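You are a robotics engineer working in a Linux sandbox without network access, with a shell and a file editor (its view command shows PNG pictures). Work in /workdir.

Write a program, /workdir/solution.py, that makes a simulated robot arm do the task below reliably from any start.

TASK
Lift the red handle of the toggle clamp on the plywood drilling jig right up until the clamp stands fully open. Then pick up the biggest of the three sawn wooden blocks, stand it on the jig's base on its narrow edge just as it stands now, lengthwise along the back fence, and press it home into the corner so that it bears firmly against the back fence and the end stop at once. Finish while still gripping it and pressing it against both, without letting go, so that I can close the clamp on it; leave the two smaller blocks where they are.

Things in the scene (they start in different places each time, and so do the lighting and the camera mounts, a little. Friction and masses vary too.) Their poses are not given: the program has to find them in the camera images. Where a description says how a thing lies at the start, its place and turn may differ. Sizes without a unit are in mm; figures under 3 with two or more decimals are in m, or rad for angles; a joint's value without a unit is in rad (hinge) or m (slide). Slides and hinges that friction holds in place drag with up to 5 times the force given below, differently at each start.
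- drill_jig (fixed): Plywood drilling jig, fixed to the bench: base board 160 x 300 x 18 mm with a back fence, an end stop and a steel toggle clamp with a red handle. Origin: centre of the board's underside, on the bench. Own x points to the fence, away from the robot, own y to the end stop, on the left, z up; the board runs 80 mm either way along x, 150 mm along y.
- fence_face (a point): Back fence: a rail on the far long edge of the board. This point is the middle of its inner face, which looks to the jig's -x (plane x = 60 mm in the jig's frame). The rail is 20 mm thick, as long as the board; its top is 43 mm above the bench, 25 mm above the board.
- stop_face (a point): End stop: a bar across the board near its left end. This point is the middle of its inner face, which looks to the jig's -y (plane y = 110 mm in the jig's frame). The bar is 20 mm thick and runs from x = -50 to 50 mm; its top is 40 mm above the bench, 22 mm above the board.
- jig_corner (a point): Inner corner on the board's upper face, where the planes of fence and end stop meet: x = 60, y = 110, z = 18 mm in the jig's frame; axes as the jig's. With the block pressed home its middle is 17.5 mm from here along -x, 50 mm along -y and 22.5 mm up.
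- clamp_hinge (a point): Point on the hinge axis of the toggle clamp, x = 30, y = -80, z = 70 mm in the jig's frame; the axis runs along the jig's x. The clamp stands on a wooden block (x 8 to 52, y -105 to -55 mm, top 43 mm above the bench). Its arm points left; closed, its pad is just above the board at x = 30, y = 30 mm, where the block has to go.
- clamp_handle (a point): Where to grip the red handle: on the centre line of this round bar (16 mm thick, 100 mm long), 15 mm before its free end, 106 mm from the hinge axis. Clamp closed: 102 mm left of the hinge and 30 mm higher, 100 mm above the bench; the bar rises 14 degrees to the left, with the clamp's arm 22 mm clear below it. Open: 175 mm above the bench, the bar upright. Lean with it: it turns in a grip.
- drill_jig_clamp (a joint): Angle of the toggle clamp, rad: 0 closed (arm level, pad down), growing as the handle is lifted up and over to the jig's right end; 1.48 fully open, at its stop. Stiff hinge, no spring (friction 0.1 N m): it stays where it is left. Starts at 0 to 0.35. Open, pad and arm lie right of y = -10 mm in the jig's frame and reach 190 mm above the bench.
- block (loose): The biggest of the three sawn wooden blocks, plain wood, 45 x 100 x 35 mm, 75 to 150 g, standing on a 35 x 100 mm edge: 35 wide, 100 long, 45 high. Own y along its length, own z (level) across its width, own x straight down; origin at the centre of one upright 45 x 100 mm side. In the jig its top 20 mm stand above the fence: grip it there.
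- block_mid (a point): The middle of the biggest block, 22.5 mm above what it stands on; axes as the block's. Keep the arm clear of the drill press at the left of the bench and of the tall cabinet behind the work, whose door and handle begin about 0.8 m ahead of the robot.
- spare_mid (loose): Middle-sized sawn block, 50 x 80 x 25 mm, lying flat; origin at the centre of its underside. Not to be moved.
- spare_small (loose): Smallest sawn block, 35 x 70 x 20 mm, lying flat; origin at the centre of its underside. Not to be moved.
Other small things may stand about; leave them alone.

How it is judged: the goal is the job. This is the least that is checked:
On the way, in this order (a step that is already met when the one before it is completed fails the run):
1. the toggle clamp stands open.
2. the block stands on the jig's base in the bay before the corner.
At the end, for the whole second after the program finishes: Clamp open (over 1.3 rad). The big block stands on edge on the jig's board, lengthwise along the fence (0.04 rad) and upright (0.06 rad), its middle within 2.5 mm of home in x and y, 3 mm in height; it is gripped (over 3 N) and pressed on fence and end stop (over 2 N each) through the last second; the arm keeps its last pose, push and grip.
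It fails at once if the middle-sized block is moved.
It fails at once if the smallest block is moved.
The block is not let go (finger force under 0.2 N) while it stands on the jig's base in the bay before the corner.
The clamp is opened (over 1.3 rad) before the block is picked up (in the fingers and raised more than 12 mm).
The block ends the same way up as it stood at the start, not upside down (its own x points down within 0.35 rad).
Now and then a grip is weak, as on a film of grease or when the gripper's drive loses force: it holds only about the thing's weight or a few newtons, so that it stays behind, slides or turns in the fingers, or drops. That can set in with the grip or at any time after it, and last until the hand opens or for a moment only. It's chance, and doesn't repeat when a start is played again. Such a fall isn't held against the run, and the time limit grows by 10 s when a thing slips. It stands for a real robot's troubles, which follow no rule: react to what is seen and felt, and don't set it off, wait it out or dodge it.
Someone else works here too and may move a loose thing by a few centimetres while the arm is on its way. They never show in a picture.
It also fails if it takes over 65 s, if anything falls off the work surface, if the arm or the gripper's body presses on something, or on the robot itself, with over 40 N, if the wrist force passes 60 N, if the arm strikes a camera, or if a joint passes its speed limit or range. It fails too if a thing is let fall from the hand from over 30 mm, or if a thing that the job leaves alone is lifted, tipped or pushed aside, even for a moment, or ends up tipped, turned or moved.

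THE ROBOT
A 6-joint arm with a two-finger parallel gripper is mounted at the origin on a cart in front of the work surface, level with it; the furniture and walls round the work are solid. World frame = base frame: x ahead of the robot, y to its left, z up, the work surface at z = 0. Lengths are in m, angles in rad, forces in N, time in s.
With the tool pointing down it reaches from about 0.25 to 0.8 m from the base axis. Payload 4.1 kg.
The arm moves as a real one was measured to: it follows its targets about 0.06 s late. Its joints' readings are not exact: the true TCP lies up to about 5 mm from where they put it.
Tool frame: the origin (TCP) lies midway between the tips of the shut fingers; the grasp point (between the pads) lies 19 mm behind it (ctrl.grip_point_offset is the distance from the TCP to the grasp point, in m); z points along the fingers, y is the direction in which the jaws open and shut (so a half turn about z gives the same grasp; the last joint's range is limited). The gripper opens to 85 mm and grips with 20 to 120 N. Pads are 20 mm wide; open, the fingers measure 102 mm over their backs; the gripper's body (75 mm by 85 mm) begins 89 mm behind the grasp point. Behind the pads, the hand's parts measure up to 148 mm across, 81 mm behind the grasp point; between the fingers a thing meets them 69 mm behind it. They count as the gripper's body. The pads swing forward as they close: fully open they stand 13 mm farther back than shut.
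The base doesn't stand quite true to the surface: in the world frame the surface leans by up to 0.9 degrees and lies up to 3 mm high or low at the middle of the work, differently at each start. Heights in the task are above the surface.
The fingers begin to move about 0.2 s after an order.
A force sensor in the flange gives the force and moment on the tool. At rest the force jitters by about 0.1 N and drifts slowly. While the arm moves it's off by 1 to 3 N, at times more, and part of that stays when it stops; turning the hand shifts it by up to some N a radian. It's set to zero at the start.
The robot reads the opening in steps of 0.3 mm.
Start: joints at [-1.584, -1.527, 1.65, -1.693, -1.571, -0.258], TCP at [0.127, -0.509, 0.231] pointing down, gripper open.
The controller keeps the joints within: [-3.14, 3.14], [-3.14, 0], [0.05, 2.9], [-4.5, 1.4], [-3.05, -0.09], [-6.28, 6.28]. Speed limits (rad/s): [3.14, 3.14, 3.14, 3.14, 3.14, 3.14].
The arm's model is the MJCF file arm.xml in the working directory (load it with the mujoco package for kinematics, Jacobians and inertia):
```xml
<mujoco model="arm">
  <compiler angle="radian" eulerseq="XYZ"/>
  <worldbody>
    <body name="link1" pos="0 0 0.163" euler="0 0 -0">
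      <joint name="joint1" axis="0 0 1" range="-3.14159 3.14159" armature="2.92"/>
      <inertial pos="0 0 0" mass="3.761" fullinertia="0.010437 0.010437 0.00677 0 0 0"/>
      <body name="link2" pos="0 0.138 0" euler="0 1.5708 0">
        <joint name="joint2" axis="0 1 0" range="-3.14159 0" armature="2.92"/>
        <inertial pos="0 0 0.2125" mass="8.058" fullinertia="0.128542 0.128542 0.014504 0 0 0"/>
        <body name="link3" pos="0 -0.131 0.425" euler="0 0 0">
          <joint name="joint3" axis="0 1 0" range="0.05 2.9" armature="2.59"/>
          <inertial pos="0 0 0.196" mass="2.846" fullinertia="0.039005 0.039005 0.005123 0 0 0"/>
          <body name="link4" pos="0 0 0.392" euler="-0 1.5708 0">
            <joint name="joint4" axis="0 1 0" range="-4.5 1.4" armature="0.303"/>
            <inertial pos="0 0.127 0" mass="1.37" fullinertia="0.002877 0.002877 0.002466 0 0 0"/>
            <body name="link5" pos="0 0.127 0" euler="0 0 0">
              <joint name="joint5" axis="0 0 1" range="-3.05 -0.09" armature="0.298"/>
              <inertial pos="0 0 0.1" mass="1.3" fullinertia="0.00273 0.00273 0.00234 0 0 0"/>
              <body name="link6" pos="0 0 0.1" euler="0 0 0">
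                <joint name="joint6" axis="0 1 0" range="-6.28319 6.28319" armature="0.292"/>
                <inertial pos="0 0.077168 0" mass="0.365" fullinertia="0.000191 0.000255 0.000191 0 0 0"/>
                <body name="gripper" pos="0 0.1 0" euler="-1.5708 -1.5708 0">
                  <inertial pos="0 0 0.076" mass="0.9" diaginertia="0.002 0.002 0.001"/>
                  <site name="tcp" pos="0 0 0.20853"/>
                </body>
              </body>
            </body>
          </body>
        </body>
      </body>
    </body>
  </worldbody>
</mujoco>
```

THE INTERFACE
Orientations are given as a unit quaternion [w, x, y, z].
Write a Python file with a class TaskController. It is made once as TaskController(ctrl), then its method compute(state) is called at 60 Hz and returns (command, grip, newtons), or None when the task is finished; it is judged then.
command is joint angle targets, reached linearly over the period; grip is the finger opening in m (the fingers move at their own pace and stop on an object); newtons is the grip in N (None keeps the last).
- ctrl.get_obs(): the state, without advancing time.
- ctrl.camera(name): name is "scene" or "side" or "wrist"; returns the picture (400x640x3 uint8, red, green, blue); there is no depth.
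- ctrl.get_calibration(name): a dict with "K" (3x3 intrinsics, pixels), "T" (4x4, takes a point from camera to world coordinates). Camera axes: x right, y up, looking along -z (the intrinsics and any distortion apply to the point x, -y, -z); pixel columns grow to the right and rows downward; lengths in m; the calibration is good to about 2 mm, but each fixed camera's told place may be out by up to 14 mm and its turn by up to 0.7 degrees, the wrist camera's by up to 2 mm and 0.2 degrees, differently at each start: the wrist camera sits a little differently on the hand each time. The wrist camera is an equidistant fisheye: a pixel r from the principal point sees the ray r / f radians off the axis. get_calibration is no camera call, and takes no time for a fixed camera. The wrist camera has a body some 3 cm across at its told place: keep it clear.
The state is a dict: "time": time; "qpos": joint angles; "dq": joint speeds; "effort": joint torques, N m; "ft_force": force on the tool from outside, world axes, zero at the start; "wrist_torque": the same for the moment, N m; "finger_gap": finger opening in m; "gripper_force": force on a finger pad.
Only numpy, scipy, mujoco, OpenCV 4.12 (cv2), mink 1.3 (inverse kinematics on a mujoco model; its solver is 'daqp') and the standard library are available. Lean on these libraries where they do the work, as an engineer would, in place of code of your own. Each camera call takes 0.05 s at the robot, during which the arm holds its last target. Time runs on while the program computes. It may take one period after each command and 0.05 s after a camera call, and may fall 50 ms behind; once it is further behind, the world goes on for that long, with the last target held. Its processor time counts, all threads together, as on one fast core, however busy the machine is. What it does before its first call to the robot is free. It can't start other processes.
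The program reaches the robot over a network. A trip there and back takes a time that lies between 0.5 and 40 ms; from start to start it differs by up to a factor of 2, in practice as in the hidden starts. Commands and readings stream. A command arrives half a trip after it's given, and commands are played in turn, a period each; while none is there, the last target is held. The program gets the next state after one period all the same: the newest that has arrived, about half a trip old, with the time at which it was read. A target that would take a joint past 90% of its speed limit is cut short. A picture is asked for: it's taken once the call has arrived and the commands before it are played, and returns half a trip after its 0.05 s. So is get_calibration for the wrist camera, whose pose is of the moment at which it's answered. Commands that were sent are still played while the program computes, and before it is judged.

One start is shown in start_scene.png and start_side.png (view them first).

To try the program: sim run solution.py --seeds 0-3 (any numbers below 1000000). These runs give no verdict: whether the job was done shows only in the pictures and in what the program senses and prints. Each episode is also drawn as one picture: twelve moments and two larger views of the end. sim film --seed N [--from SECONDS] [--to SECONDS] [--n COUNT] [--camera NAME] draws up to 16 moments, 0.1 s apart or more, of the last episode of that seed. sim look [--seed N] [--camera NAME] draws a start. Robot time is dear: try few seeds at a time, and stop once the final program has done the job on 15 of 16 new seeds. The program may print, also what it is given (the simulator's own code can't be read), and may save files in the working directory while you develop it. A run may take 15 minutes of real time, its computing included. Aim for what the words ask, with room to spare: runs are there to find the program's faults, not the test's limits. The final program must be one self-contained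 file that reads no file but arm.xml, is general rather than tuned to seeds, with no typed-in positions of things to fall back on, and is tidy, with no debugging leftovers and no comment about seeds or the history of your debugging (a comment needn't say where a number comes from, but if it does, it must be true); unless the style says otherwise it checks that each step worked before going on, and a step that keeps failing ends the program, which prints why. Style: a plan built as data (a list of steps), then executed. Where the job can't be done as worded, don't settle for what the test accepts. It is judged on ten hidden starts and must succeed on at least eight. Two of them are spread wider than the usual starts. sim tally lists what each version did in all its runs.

```bash
cd /workdir; ls -la; cat arm.xml | head -5; sim --help; nproc; python -c "import cv2,mujoco,mink;print(cv2.__version__,mujoco.__version__)"
```

View /workdir/start_scene.png

View /workdir/start_side.png

```text
total 808
drwxr-xr-x  3 agent agent   4096 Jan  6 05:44 .
drwxr-xr-x 23 root  root    4096 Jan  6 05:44 ..
-rw-r--r--  1 agent agent   1909 Jan  1  1970 arm.xml
drwxr-xr-x  2 agent agent   4096 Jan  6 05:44 pics
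-rw-r--r--  1 agent agent 379926 Jan  1  1970 start_scene.png
-rw-r--r--  1 agent agent 428729 Jan  1  1970 start_side.png
<mujoco model="arm">
  <compiler angle="radian" eulerseq="XYZ"/>
  <worldbody>
    <body name="link1" pos="0 0 0.163" euler="0 0 -0">
      <joint name="joint1" axis="0 0 1" range="-3.14159 3.14159" armature="2.92"/>
usage: sim [-h] {run,look,film,tally} ...

positional arguments:
  {run,look,film,tally}

options:
  -h, --help            show this help message and exit
4
4.12.0 3.10.0
```

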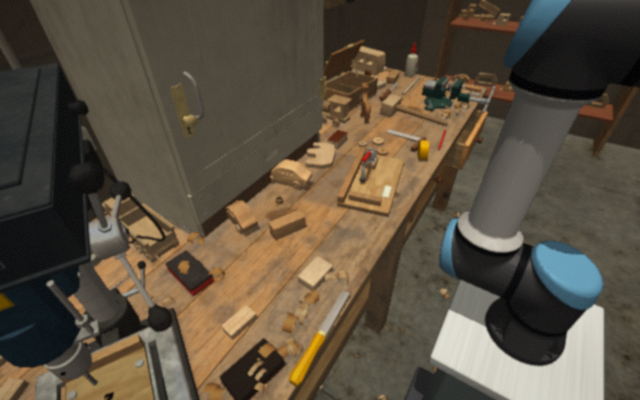

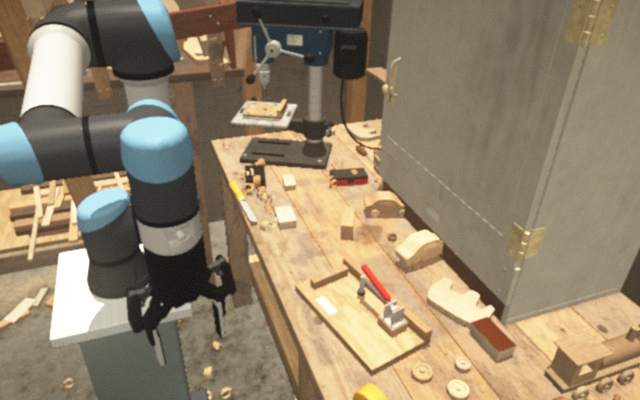

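```bash
cd /workdir; for c in run look film tally; do sim $c --help; done; ls pics; for s in 1 2 3 4 5 6; do sim look --seed $s; done; ls pics
```

```text
usage: sim run [-h] [--seeds SEEDS] [--film] program

positional arguments:
  program

options:
  -h, --help     show this help message and exit
  --seeds SEEDS
  --film
usage: sim look [-h] [--seed SEED] [--camera CAMERA]

options:
  -h, --help       show this help message and exit
  --seed SEED
  --camera CAMERA
usage: sim film [-h] [--seed SEED] [--from START] [--to STOP] [--n N]
                [--camera CAMERA]

options:
  -h, --help       show this help message and exit
  --seed SEED
  --from START
  --to STOP
  --n N
  --camera CAMERA
usage: sim tally [-h] [program]

positional arguments:
  program

options:
  -h, --help  show this help message and exit
picture: /workdir/pics/look_1.png
picture: /workdir/pics/look_2.png
picture: /workdir/pics/look_3.png
picture: /workdir/pics/look_4.png
picture: /workdir/pics/look_5.png
picture: /workdir/pics/look_6.png
look_1.png
look_2.png
look_3.png
look_4.png
look_5.png
look_6.png
```

```bash
cd /workdir; python -c "
import cv2,numpy as np
ims=[cv2.imread(f'pics/look_{i}.png') for i in range(1,7)]
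print(ims[0].shape)
"; sim look --seed 1 --camera wrist
```

View /workdir/pics/look_2.png

```text
(400, 640, 3)
picture: /workdir/pics/look_7.png
```

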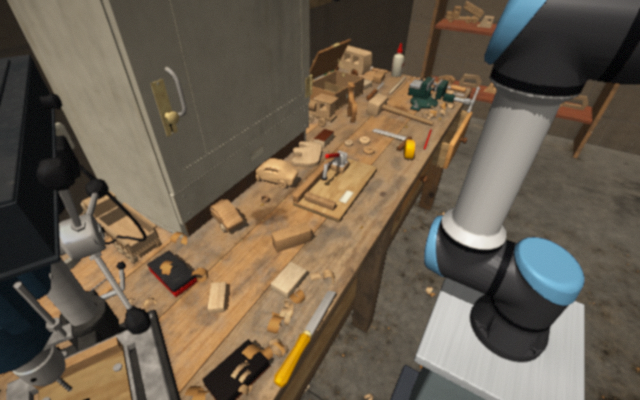

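```bash
cd /workdir; for s in 1 2 3 4 5 6; do sim look --seed $s --camera side; done; python -c "
import cv2,numpy as np
ims=[cv2.imread(f'pics/look_{i}.png') for i in range(1,7)]
cv2.imwrite('m1.png',np.vstack([np.hstack(ims[:3]),np.hstack(ims[3:])]))
ims=[cv2.imread(f'pics/look_{i}.png') for i in range(8,14)]
cv2.imwrite('m2.png',np.vstack([np.hstack(ims[:3]),np.hstack(ims[3:])]))
"
```

View /workdir/m1.png

View /workdir/m2.png

View /workdir/pics/look_7.png

```text
picture: /workdir/pics/look_8.png
picture: /workdir/pics/look_9.png
picture: /workdir/pics/look_10.png
picture: /workdir/pics/look_11.png
picture: /workdir/pics/look_12.png
picture: /workdir/pics/look_13.png
```

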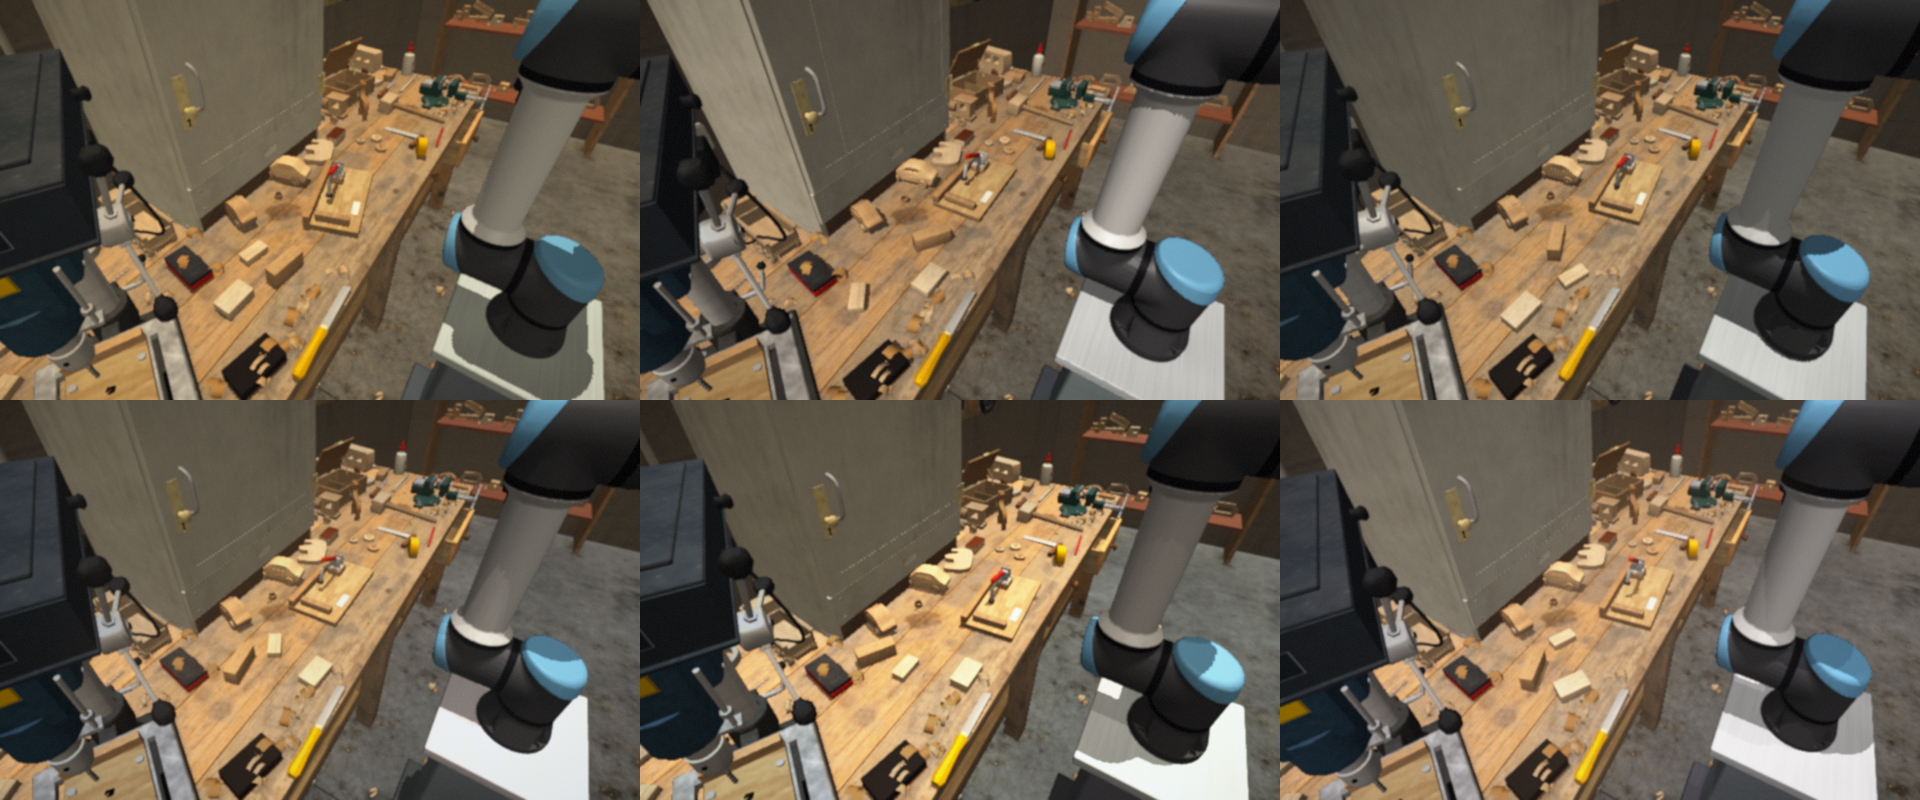

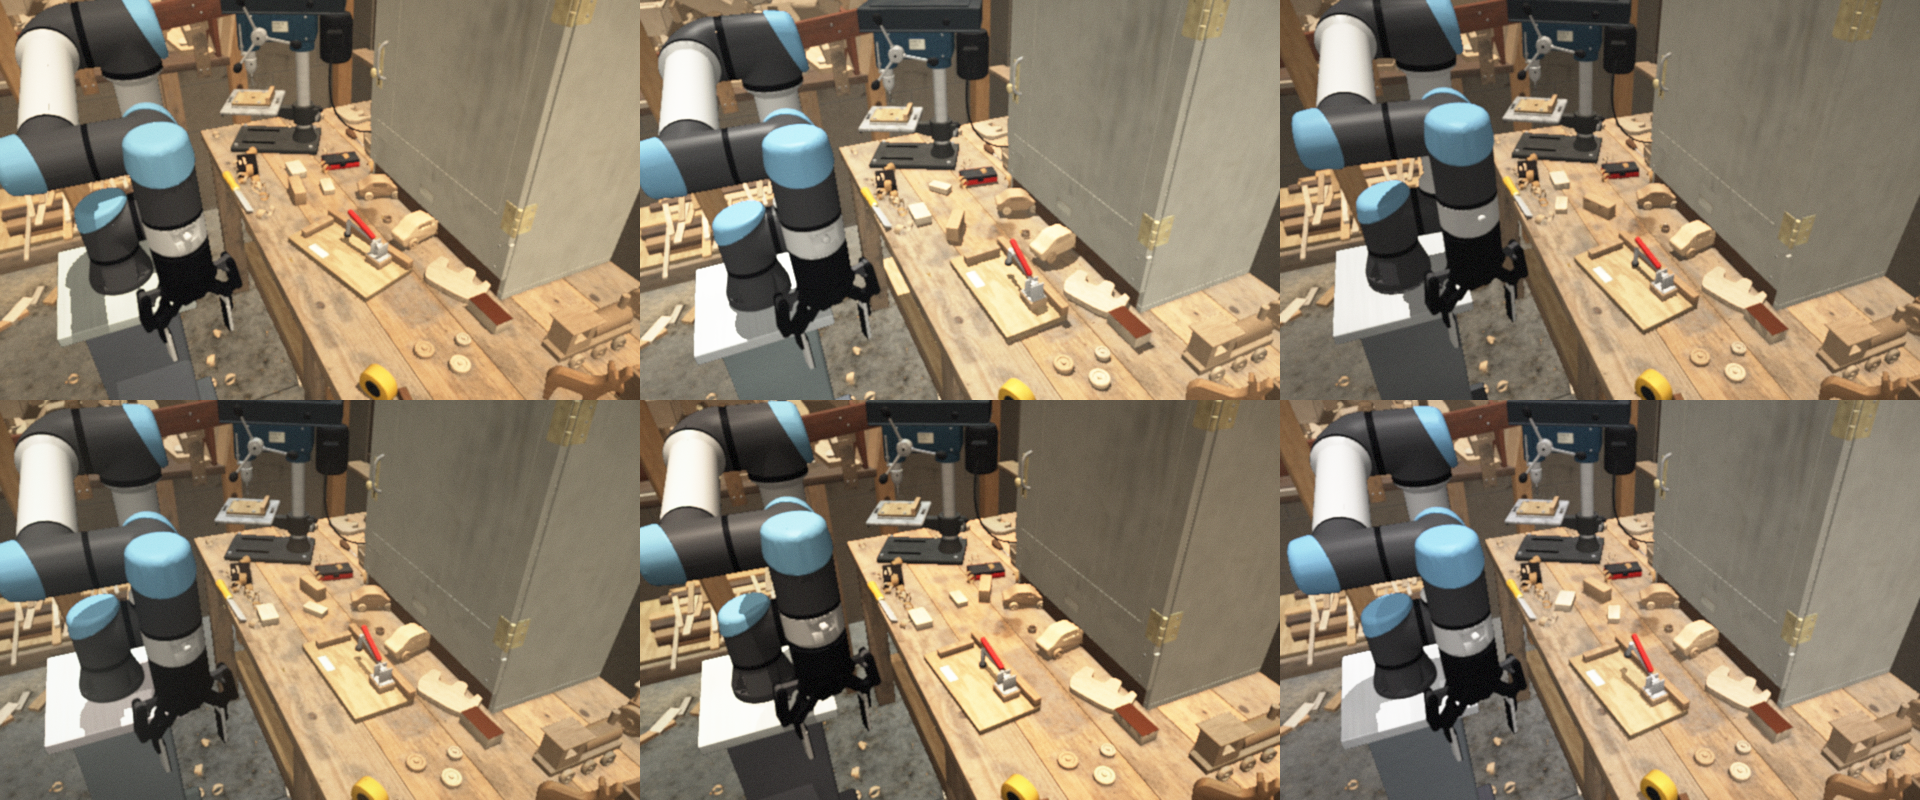

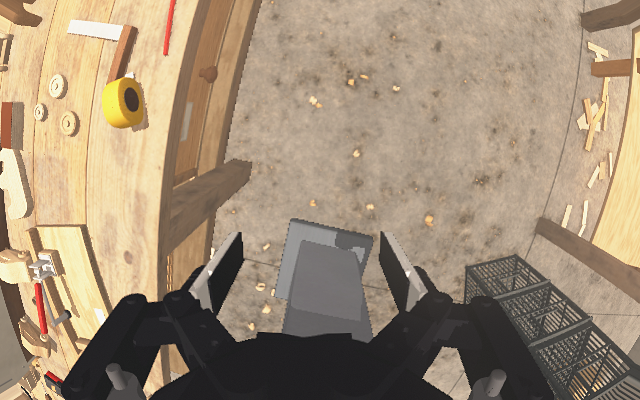

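```bash
cd /workdir; mkdir -p data; cat > probe.py <<'E'
import numpy as np, pickle
class TaskController:
    def __init__(s,ctrl):
        s.c=ctrl
        np.set_printoptions(precision=4,suppress=True)
        d={}
        for n in ('scene','side','wrist'):
            c=ctrl.get_calibration(n); print(n,c); d[n]=(ctrl.camera(n),c)
        d['obs']=ctrl.get_obs(); print(d['obs'], ctrl.grip_point_offset, [a for a in dir(ctrl) if not a.startswith('_')])
        pickle.dump(d,open('data/probe.pkl','wb'))
    def compute(s,st): return None
E
sim run probe.py --seeds 1; ls data
```

```text
seed 1: ran (1.51 s)
  peaks (forces smoothed over 0.04 s; joint_speed as a share of its limit): {'wrist_N': 0.02, 'joint_speed': 0.0}
  printed:
    scene {'K': array([[340.8007,   0.    , 315.7332],
           [  0.    , 340.8007, 200.2524],
           [  0.    ,   0.    ,   1.    ]]), 'T': array([[-0.8487,  0.3474, -0.3987,  0.1878],
           [-0.5288, -0.5515,  0.6451,  0.5694],
           [ 0.0042,  0.7584,  0.6518,  0.6838],
           [ 0.    ,  0.    ,  0.    ,  1.    ]])}
    side {'K': array([[497.6806,   0.    , 319.9379],
           [  0.    , 497.6806, 207.9088],
           [  0.    ,   0.    ,   1.    ]]), 'T': array([[ 0.9174,  0.2453, -0.3134,  0.1086],
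           [-0.3973,  0.5201, -0.756 , -1.0541],
           [-0.0224,  0.8181,  0.5746,  0.8364],
           [ 0.    ,  0.    ,  0.    ,  1.    ]])}
    wrist {'K': array([[309.7069,   0.    , 318.6213],
           [  0.    , 309.7069, 198.1802],
           [  0.    ,   0.    ,   1.    ]]), 'T': array([[-0.9705,  0.2333,  0.0611,  0.1428],
           [-0.2411, -0.939 , -0.2453, -0.5838],
           [ 0.0002, -0.2528,  0.9675,  0.4205],
           [ 0.    ,  0.    ,  0.    ,  1.    ]])}
    {'time': 0.2, 'qpos': array([-1.5841, -1.5271,  1.6496, -1.6932, -1.5708, -0.2581]), 'dq': array([-0.0007,  0.0003,  0.0015, -0.0004, -0.0012,  0.0008]), 'effort': array([  0.3486, -25.0549, -22.9469,  -2.4967,   0.0141,  -0.0007]), 'ft_force': array([-0.1025, -0.1009, -0.236 ]), 'wrist_torque': array([-0.0011,  0.003 ,  0.0041]), 'gripper_force': 0.0, 'finger_gap': 0.085273} 0.0188 ['IKError', 'camera', 'get_calibration', 'get_obs', 'grip_point_offset']
1 run
probe.pkl
```

```bash
cd /workdir; cat > a1.py <<'E'
import numpy as np,pickle,mujoco,cv2
np.set_printoptions(precision=4,suppress=True)
d=pickle.load(open('data/probe.pkl','rb'))
m=mujoco.MjModel.from_xml_path('arm.xml');D=mujoco.MjData(m);D.qpos[:]=d['obs']['qpos'];mujoco.mj_kinematics(m,D)
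T=np.eye(4);T[:3,:3]=D.site_xmat[0].reshape(3,3);T[:3,3]=D.site_xpos[0];print(T)
print(np.linalg.inv(T)@d['wrist'][1]['T'])
# top-down
for n in('scene','side'):
    im,c=d[n];K=c['K'];Ti=np.linalg.inv(c['T'])
    X,Y=np.meshgrid(np.arange(1.0,0.1,-.001),np.arange(.7,-.6,-.001),indexing='ij')
    P=np.stack([X,Y,0*X,0*X+1],-1)@Ti.T
    u=K[0,0]*P[...,0]/-P[...,2]+K[0,2];v=K[1,1]*P[...,1]/P[...,2]+K[1,2]
    o=cv2.remap(im,u.astype('f4'),v.astype('f4'),cv2.INTER_CUBIC)[...,::-1].copy()
    for i in range(0,900,100):cv2.line(o,(0,i),(1300,i),(255,0,0));cv2.putText(o,'%.1f'%(1-i/1000),(0,i),0,.5,(255,255,255))
    for i in range(0,1300,100):cv2.line(o,(i,0),(i,900),(255,0,0));cv2.putText(o,'%.1f'%(.7-i/1000),(i,20),0,.5,(255,255,255))
    cv2.imwrite(f'top_{n}.png',o)
E
python a1.py
```

View /workdir/top_scene.png

View /workdir/top_side.png

```text
[[ 0.2424 -0.9702 -0.      0.1272]
 [-0.9702 -0.2424  0.0001 -0.5093]
 [-0.0001 -0.     -1.      0.2311]
 [ 0.      0.      0.      1.    ]]
[[-0.0013  0.9675  0.2527  0.076 ]
 [ 1.      0.0013  0.0002  0.0029]
 [-0.0002  0.2527 -0.9675 -0.1893]
 [ 0.      0.      0.      1.    ]]
```

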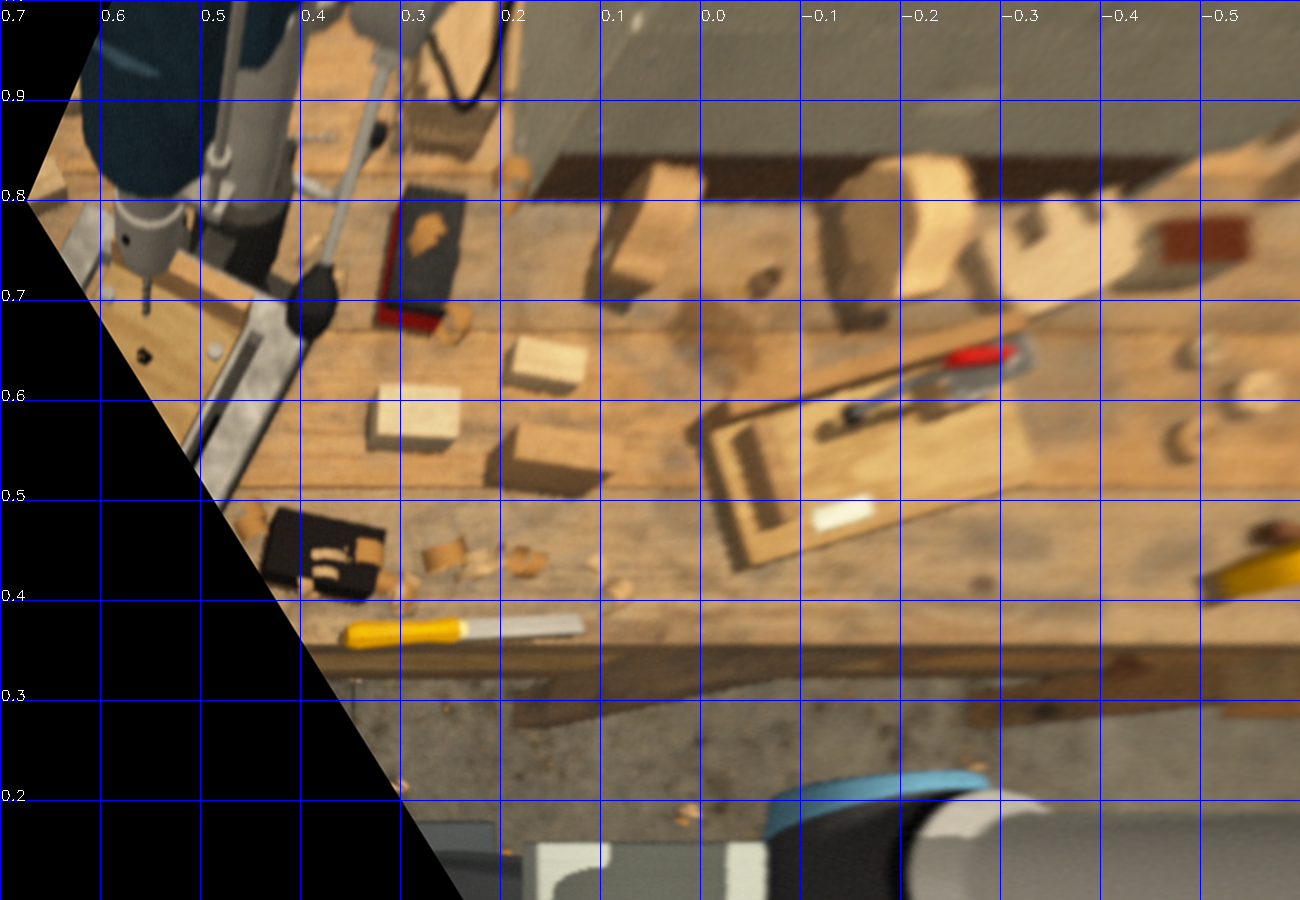

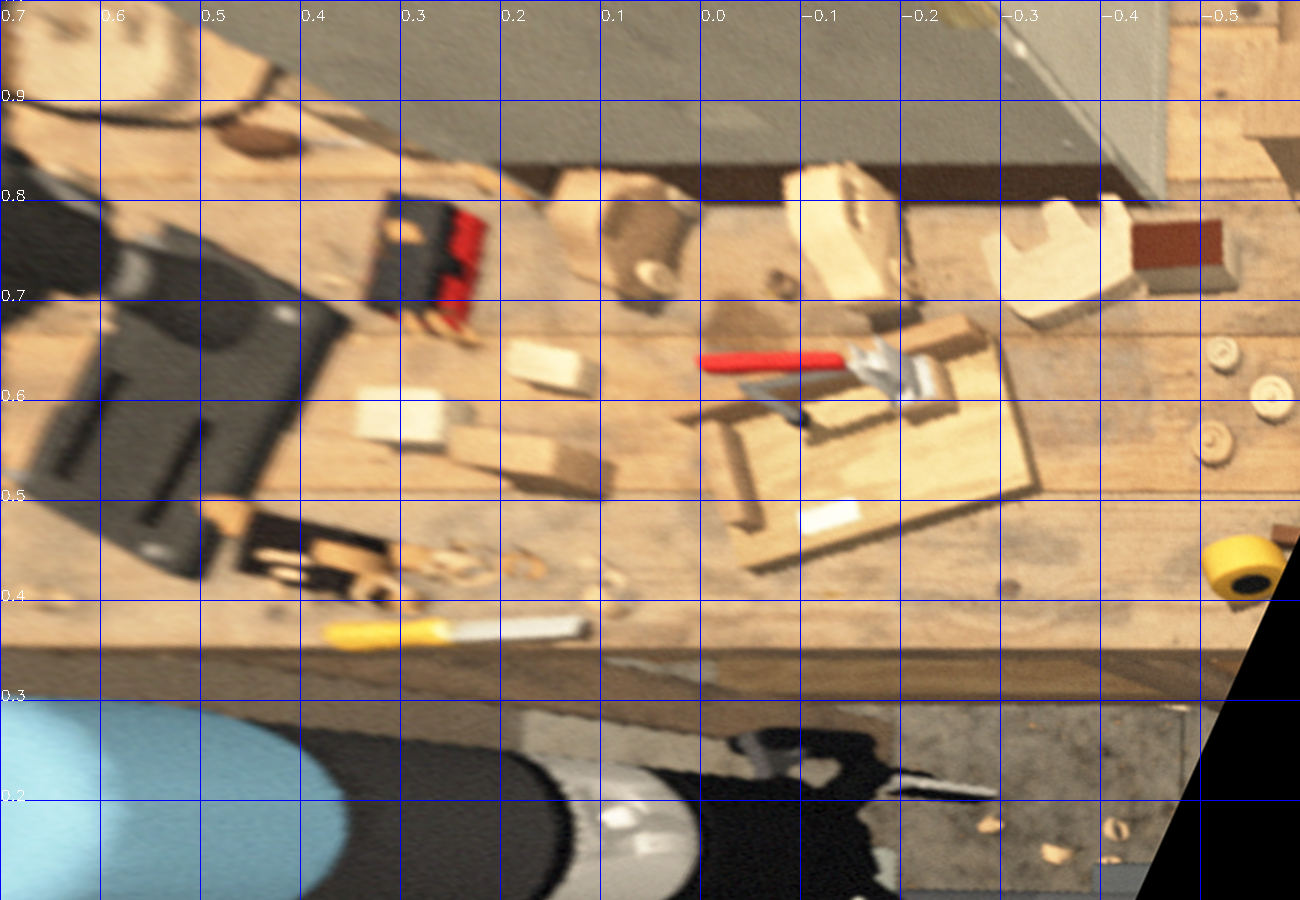

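```bash
cd /workdir; cat > survey.py <<'E'
import numpy as np, pickle, mujoco, mink, time, os, glob
from scipy.spatial.transform import Rotation as Rot, Slerp
def down(yaw): 
    c,s=np.cos(yaw),np.sin(yaw); return np.array([[c,s,0],[s,-c,0],[0,0,-1.]])
class TaskController:
    def __init__(s,ctrl):
        s.c=ctrl; s.m=mujoco.MjModel.from_xml_path('arm.xml'); s.cfg=mink.Configuration(s.m)
        s.task=mink.FrameTask('tcp','site',1.,1.)
        s.st=ctrl.get_obs(); s.q=s.st['qpos'].copy(); s.g=s.run(); s.log=[]
    def fk(s,q):
        s.cfg.update(q); return s.cfg.get_transform_frame_to_world('tcp','site').as_matrix()
    def ik(s,p,R,q,n=30):
        s.cfg.update(q); s.task.set_target(mink.SE3.from_rotation_and_translation(mink.SO3.from_matrix(R),p))
        for i in range(n):
            v=mink.solve_ik(s.cfg,[s.task],1.,'daqp',damping=1e-6,limits=[]); v*=min(1,.3/(np.abs(v).max()+1e-12)); s.cfg.integrate_inplace(v,1.)
            if np.abs(v).max()<1e-6:break
        return s.cfg.q.copy()
    def run(s):
        V=[]
        for n in('scene','side'): V.append((n,s.c.camera(n),s.c.get_calibration(n),None))
        for p,yaw in [((.48,-.25,.24),0),((.48,.0,.24),0),((.48,.2,.2),0),((.53,.13,.14),1.57),((.53,-.12,.2),1.57)]:
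            q1=s.ik(np.array(p),down(yaw),s.q); q0=s.q
            n=int(60*max(.8,np.abs(q1-q0).max()*1.875/2.2))
            for i in range(1,n+15):
                u=min(1,i/n);u=u**3*(10-15*u+6*u*u); s.q=q0+(q1-q0)*u; yield
            im=s.c.camera('wrist');c=s.c.get_calibration('wrist');o=s.c.get_obs()
            V.append(('wrist',im,c,o)); 
            print(np.round(o['time'],2),np.round((np.linalg.inv(s.fk(o['qpos']))@c['T'])[:3,3],4),np.round(o['qpos']-s.q,4),np.round(o['ft_force'],2),np.round(o['wrist_torque'],3))
        pickle.dump((V,s.log),open('data/sv_%d.pkl'%(time.time()*1000),'wb'))
    def compute(s,st):
        s.st=st; s.log.append((st,s.q))
        try: next(s.g)
        except StopIteration: return None
        return s.q,.085,None
E
time sim run survey.py --seeds 0-5; ls data pics
```

```text
seed 0: ran (7.75 s)
  peaks (forces smoothed over 0.04 s; joint_speed as a share of its limit): {'wrist_N': 5.05, 'joint_speed': 0.7}
  printed:
    1.26 [ 0.076   0.0029 -0.1893] [0.0001 0.     0.     0.     0.     0.    ] [-4.96 -2.65 -0.26] [-0.089  0.153  0.032]
    2.39 [ 0.076   0.0029 -0.1893] [ 0. -0.  0.  0. -0. -0.] [-5.49 -2.64 -1.16] [-0.087  0.19   0.042]
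    3.52 [ 0.076   0.0029 -0.1893] [ 0.  0.  0.  0.  0. -0.] [-5.33 -2.79 -0.03] [-0.084  0.18   0.052]
    5.31 [ 0.076   0.0029 -0.1893] [-0.  0. -0. -0. -0.  0.] [-3.52 -8.55 -0.39] [-0.277  0.109  0.092]
    6.44 [ 0.076   0.0029 -0.1893] [-0. -0.  0.  0.  0.  0.] [-2.77 -8.22 -0.53] [-0.272  0.073  0.08 ]
seed 1: ran (7.65 s)
  peaks (forces smoothed over 0.04 s; joint_speed as a share of its limit): {'wrist_N': 5.05, 'joint_speed': 0.7}
  printed:
    1.23 [ 0.076   0.003  -0.1893] [ 0.0001 -0.     -0.      0.      0.      0.    ] [0.84 3.83 0.17] [ 0.022 -0.008  0.069]
    2.35 [ 0.076   0.0029 -0.1893] [ 0. -0.  0. -0. -0.  0.] [ 1.19  3.6  -0.57] [ 0.037 -0.009  0.067]
    3.47 [ 0.076   0.003  -0.1893] [ 0.  0.  0. -0.  0. -0.] [1.32 3.75 0.24] [ 0.038 -0.026  0.074]
    5.22 [ 0.076   0.003  -0.1893] [-0.  0.  0.  0. -0. -0.] [-3.1   5.53  0.52] [ 0.047 -0.005  0.073]
    6.34 [ 0.076   0.0029 -0.1893] [-0. -0.  0. -0.  0. -0.] [-3.16  6.35 -0.04] [0.037 0.009 0.076]
seed 2: ran (7.76 s)
  peaks (forces smoothed over 0.04 s; joint_speed as a share of its limit): {'wrist_N': 5.06, 'joint_speed': 0.7}; upsets: ['block was moved 19 mm at 4.3 s']
  printed:
    1.27 [ 0.076   0.0029 -0.1893] [ 0. -0. -0.  0. -0.  0.] [-0.47  0.78  0.65] [-0.019 -0.01  -0.006]
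    2.4 [ 0.076   0.0029 -0.1893] [ 0.  0.  0. -0.  0.  0.] [-0.57  0.78  0.31] [ 0.001 -0.021 -0.006]
    3.53 [ 0.076   0.0029 -0.1893] [ 0. -0.  0. -0. -0. -0.] [0.56 0.57 0.02] [ 0.004 -0.028  0.001]
    5.32 [ 0.076   0.0029 -0.1893] [-0.  0. -0. -0. -0. -0.] [-1.63  1.54 -0.1 ] [ 0.004 -0.03   0.023]
    6.45 [ 0.076   0.0029 -0.1893] [-0.  0. -0. -0.  0. -0.] [-1.4   0.8  -0.02] [-0.006 -0.012  0.006]
seed 3: ran (7.62 s)
  peaks (forces smoothed over 0.04 s; joint_speed as a share of its limit): {'wrist_N': 5.05, 'joint_speed': 0.7}; upsets: ['block was moved 25 mm at 1.7 s']
  printed:
    1.23 [ 0.076   0.003  -0.1893] [ 0.0001 -0.     -0.      0.     -0.     -0.    ] [-1.15 -0.31 -0.95] [-0.     0.021  0.005]
    2.34 [ 0.076   0.0029 -0.1893] [0. 0. 0. 0. 0. 0.] [-1.55 -0.55 -1.14] [ 0.009  0.005 -0.002]
    3.46 [ 0.076   0.0029 -0.1893] [ 0.  0. -0. -0. -0. -0.] [-1.39 -0.89 -0.63] [ 0.009  0.008 -0.008]
    5.22 [ 0.076   0.0029 -0.1893] [-0. -0. -0.  0. -0. -0.] [-2.13 -0.97 -0.73] [-0.012  0.006  0.013]
    6.32 [ 0.076   0.0029 -0.1893] [-0. -0.  0.  0. -0.  0.] [-1.41 -0.56 -0.32] [-0.003  0.007  0.007]
seed 4: ran (7.68 s)
  peaks (forces smoothed over 0.04 s; joint_speed as a share of its limit): {'wrist_N': 5.06, 'joint_speed': 0.7}
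  printed:
    1.25 [ 0.076   0.0029 -0.1893] [ 0.  0.  0. -0. -0.  0.] [ 3.15 -0.58  0.44] [-0.018 -0.104  0.038]
    2.37 [ 0.076   0.0029 -0.1893] [ 0.  0.  0. -0. -0.  0.] [ 3.05 -0.55  0.31] [-0.017 -0.097  0.025]
    3.48 [ 0.076   0.0029 -0.1893] [-0. -0. -0.  0. -0. -0.] [ 3.85 -0.83  0.16] [-0.013 -0.131  0.045]
    5.25 [ 0.076   0.003  -0.1893] [ 0.  0.  0. -0. -0. -0.] [4.45 3.11 0.01] [ 0.098 -0.149  0.054]
    6.38 [ 0.076   0.003  -0.1893] [-0. -0.  0.  0. -0. -0.] [ 4.63  2.24 -0.12] [ 0.072 -0.157  0.062]
seed 5: ran (7.66 s)
  peaks (forces smoothed over 0.04 s; joint_speed as a share of its limit): {'wrist_N': 5.06, 'joint_speed': 0.7}
  printed:
    1.24 [ 0.076   0.0029 -0.1893] [ 0.0001 -0.      0.     -0.     -0.     -0.    ] [-1.14 -2.65  0.24] [-0.143  0.049  0.097]
    2.36 [ 0.076   0.0029 -0.1893] [ 0. -0. -0. -0. -0. -0.] [-1.31 -2.25 -0.08] [-0.131  0.046  0.092]
    3.48 [ 0.076   0.0029 -0.1893] [ 0. -0. -0. -0. -0. -0.] [-1.04 -2.94 -0.21] [-0.167  0.037  0.101]
    5.23 [ 0.076   0.0029 -0.1893] [ 0.  0. -0. -0.  0. -0.] [ 0.86 -3.48  0.13] [-0.199 -0.043  0.124]
    6.35 [ 0.076   0.0029 -0.1893] [-0.  0.  0. -0.  0.  0.] [ 1.63 -4.1  -0.31] [-0.223 -0.111  0.159]
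seed 0 drawn, picture: /workdir/pics/film_7_0.png
seed 1 drawn, picture: /workdir/pics/film_7_1.png
seed 2 drawn, picture: /workdir/pics/film_7_2.png
seed 3 drawn, picture: /workdir/pics/film_7_3.png
seed 4 drawn, picture: /workdir/pics/film_7_4.png
seed 5 drawn, picture: /workdir/pics/film_7_5.png
6 run
data:
probe.pkl
sv_1799214456546.pkl
sv_1799214457127.pkl
sv_1799214457945.pkl
sv_1799214459071.pkl
sv_1799214470594.pkl
sv_1799214471181.pkl

pics:
film_7_0.png
film_7_1.png
film_7_2.png
film_7_3.png
film_7_4.png
film_7_5.png
look_1.png
look_10.png
look_11.png
look_12.png
look_13.png
look_2.png
look_3.png
look_4.png
look_5.png
look_6.png
look_7.png
look_8.png
look_9.png

real	0m43.669s
user	0m0.048s
sys	0m0.009s
```

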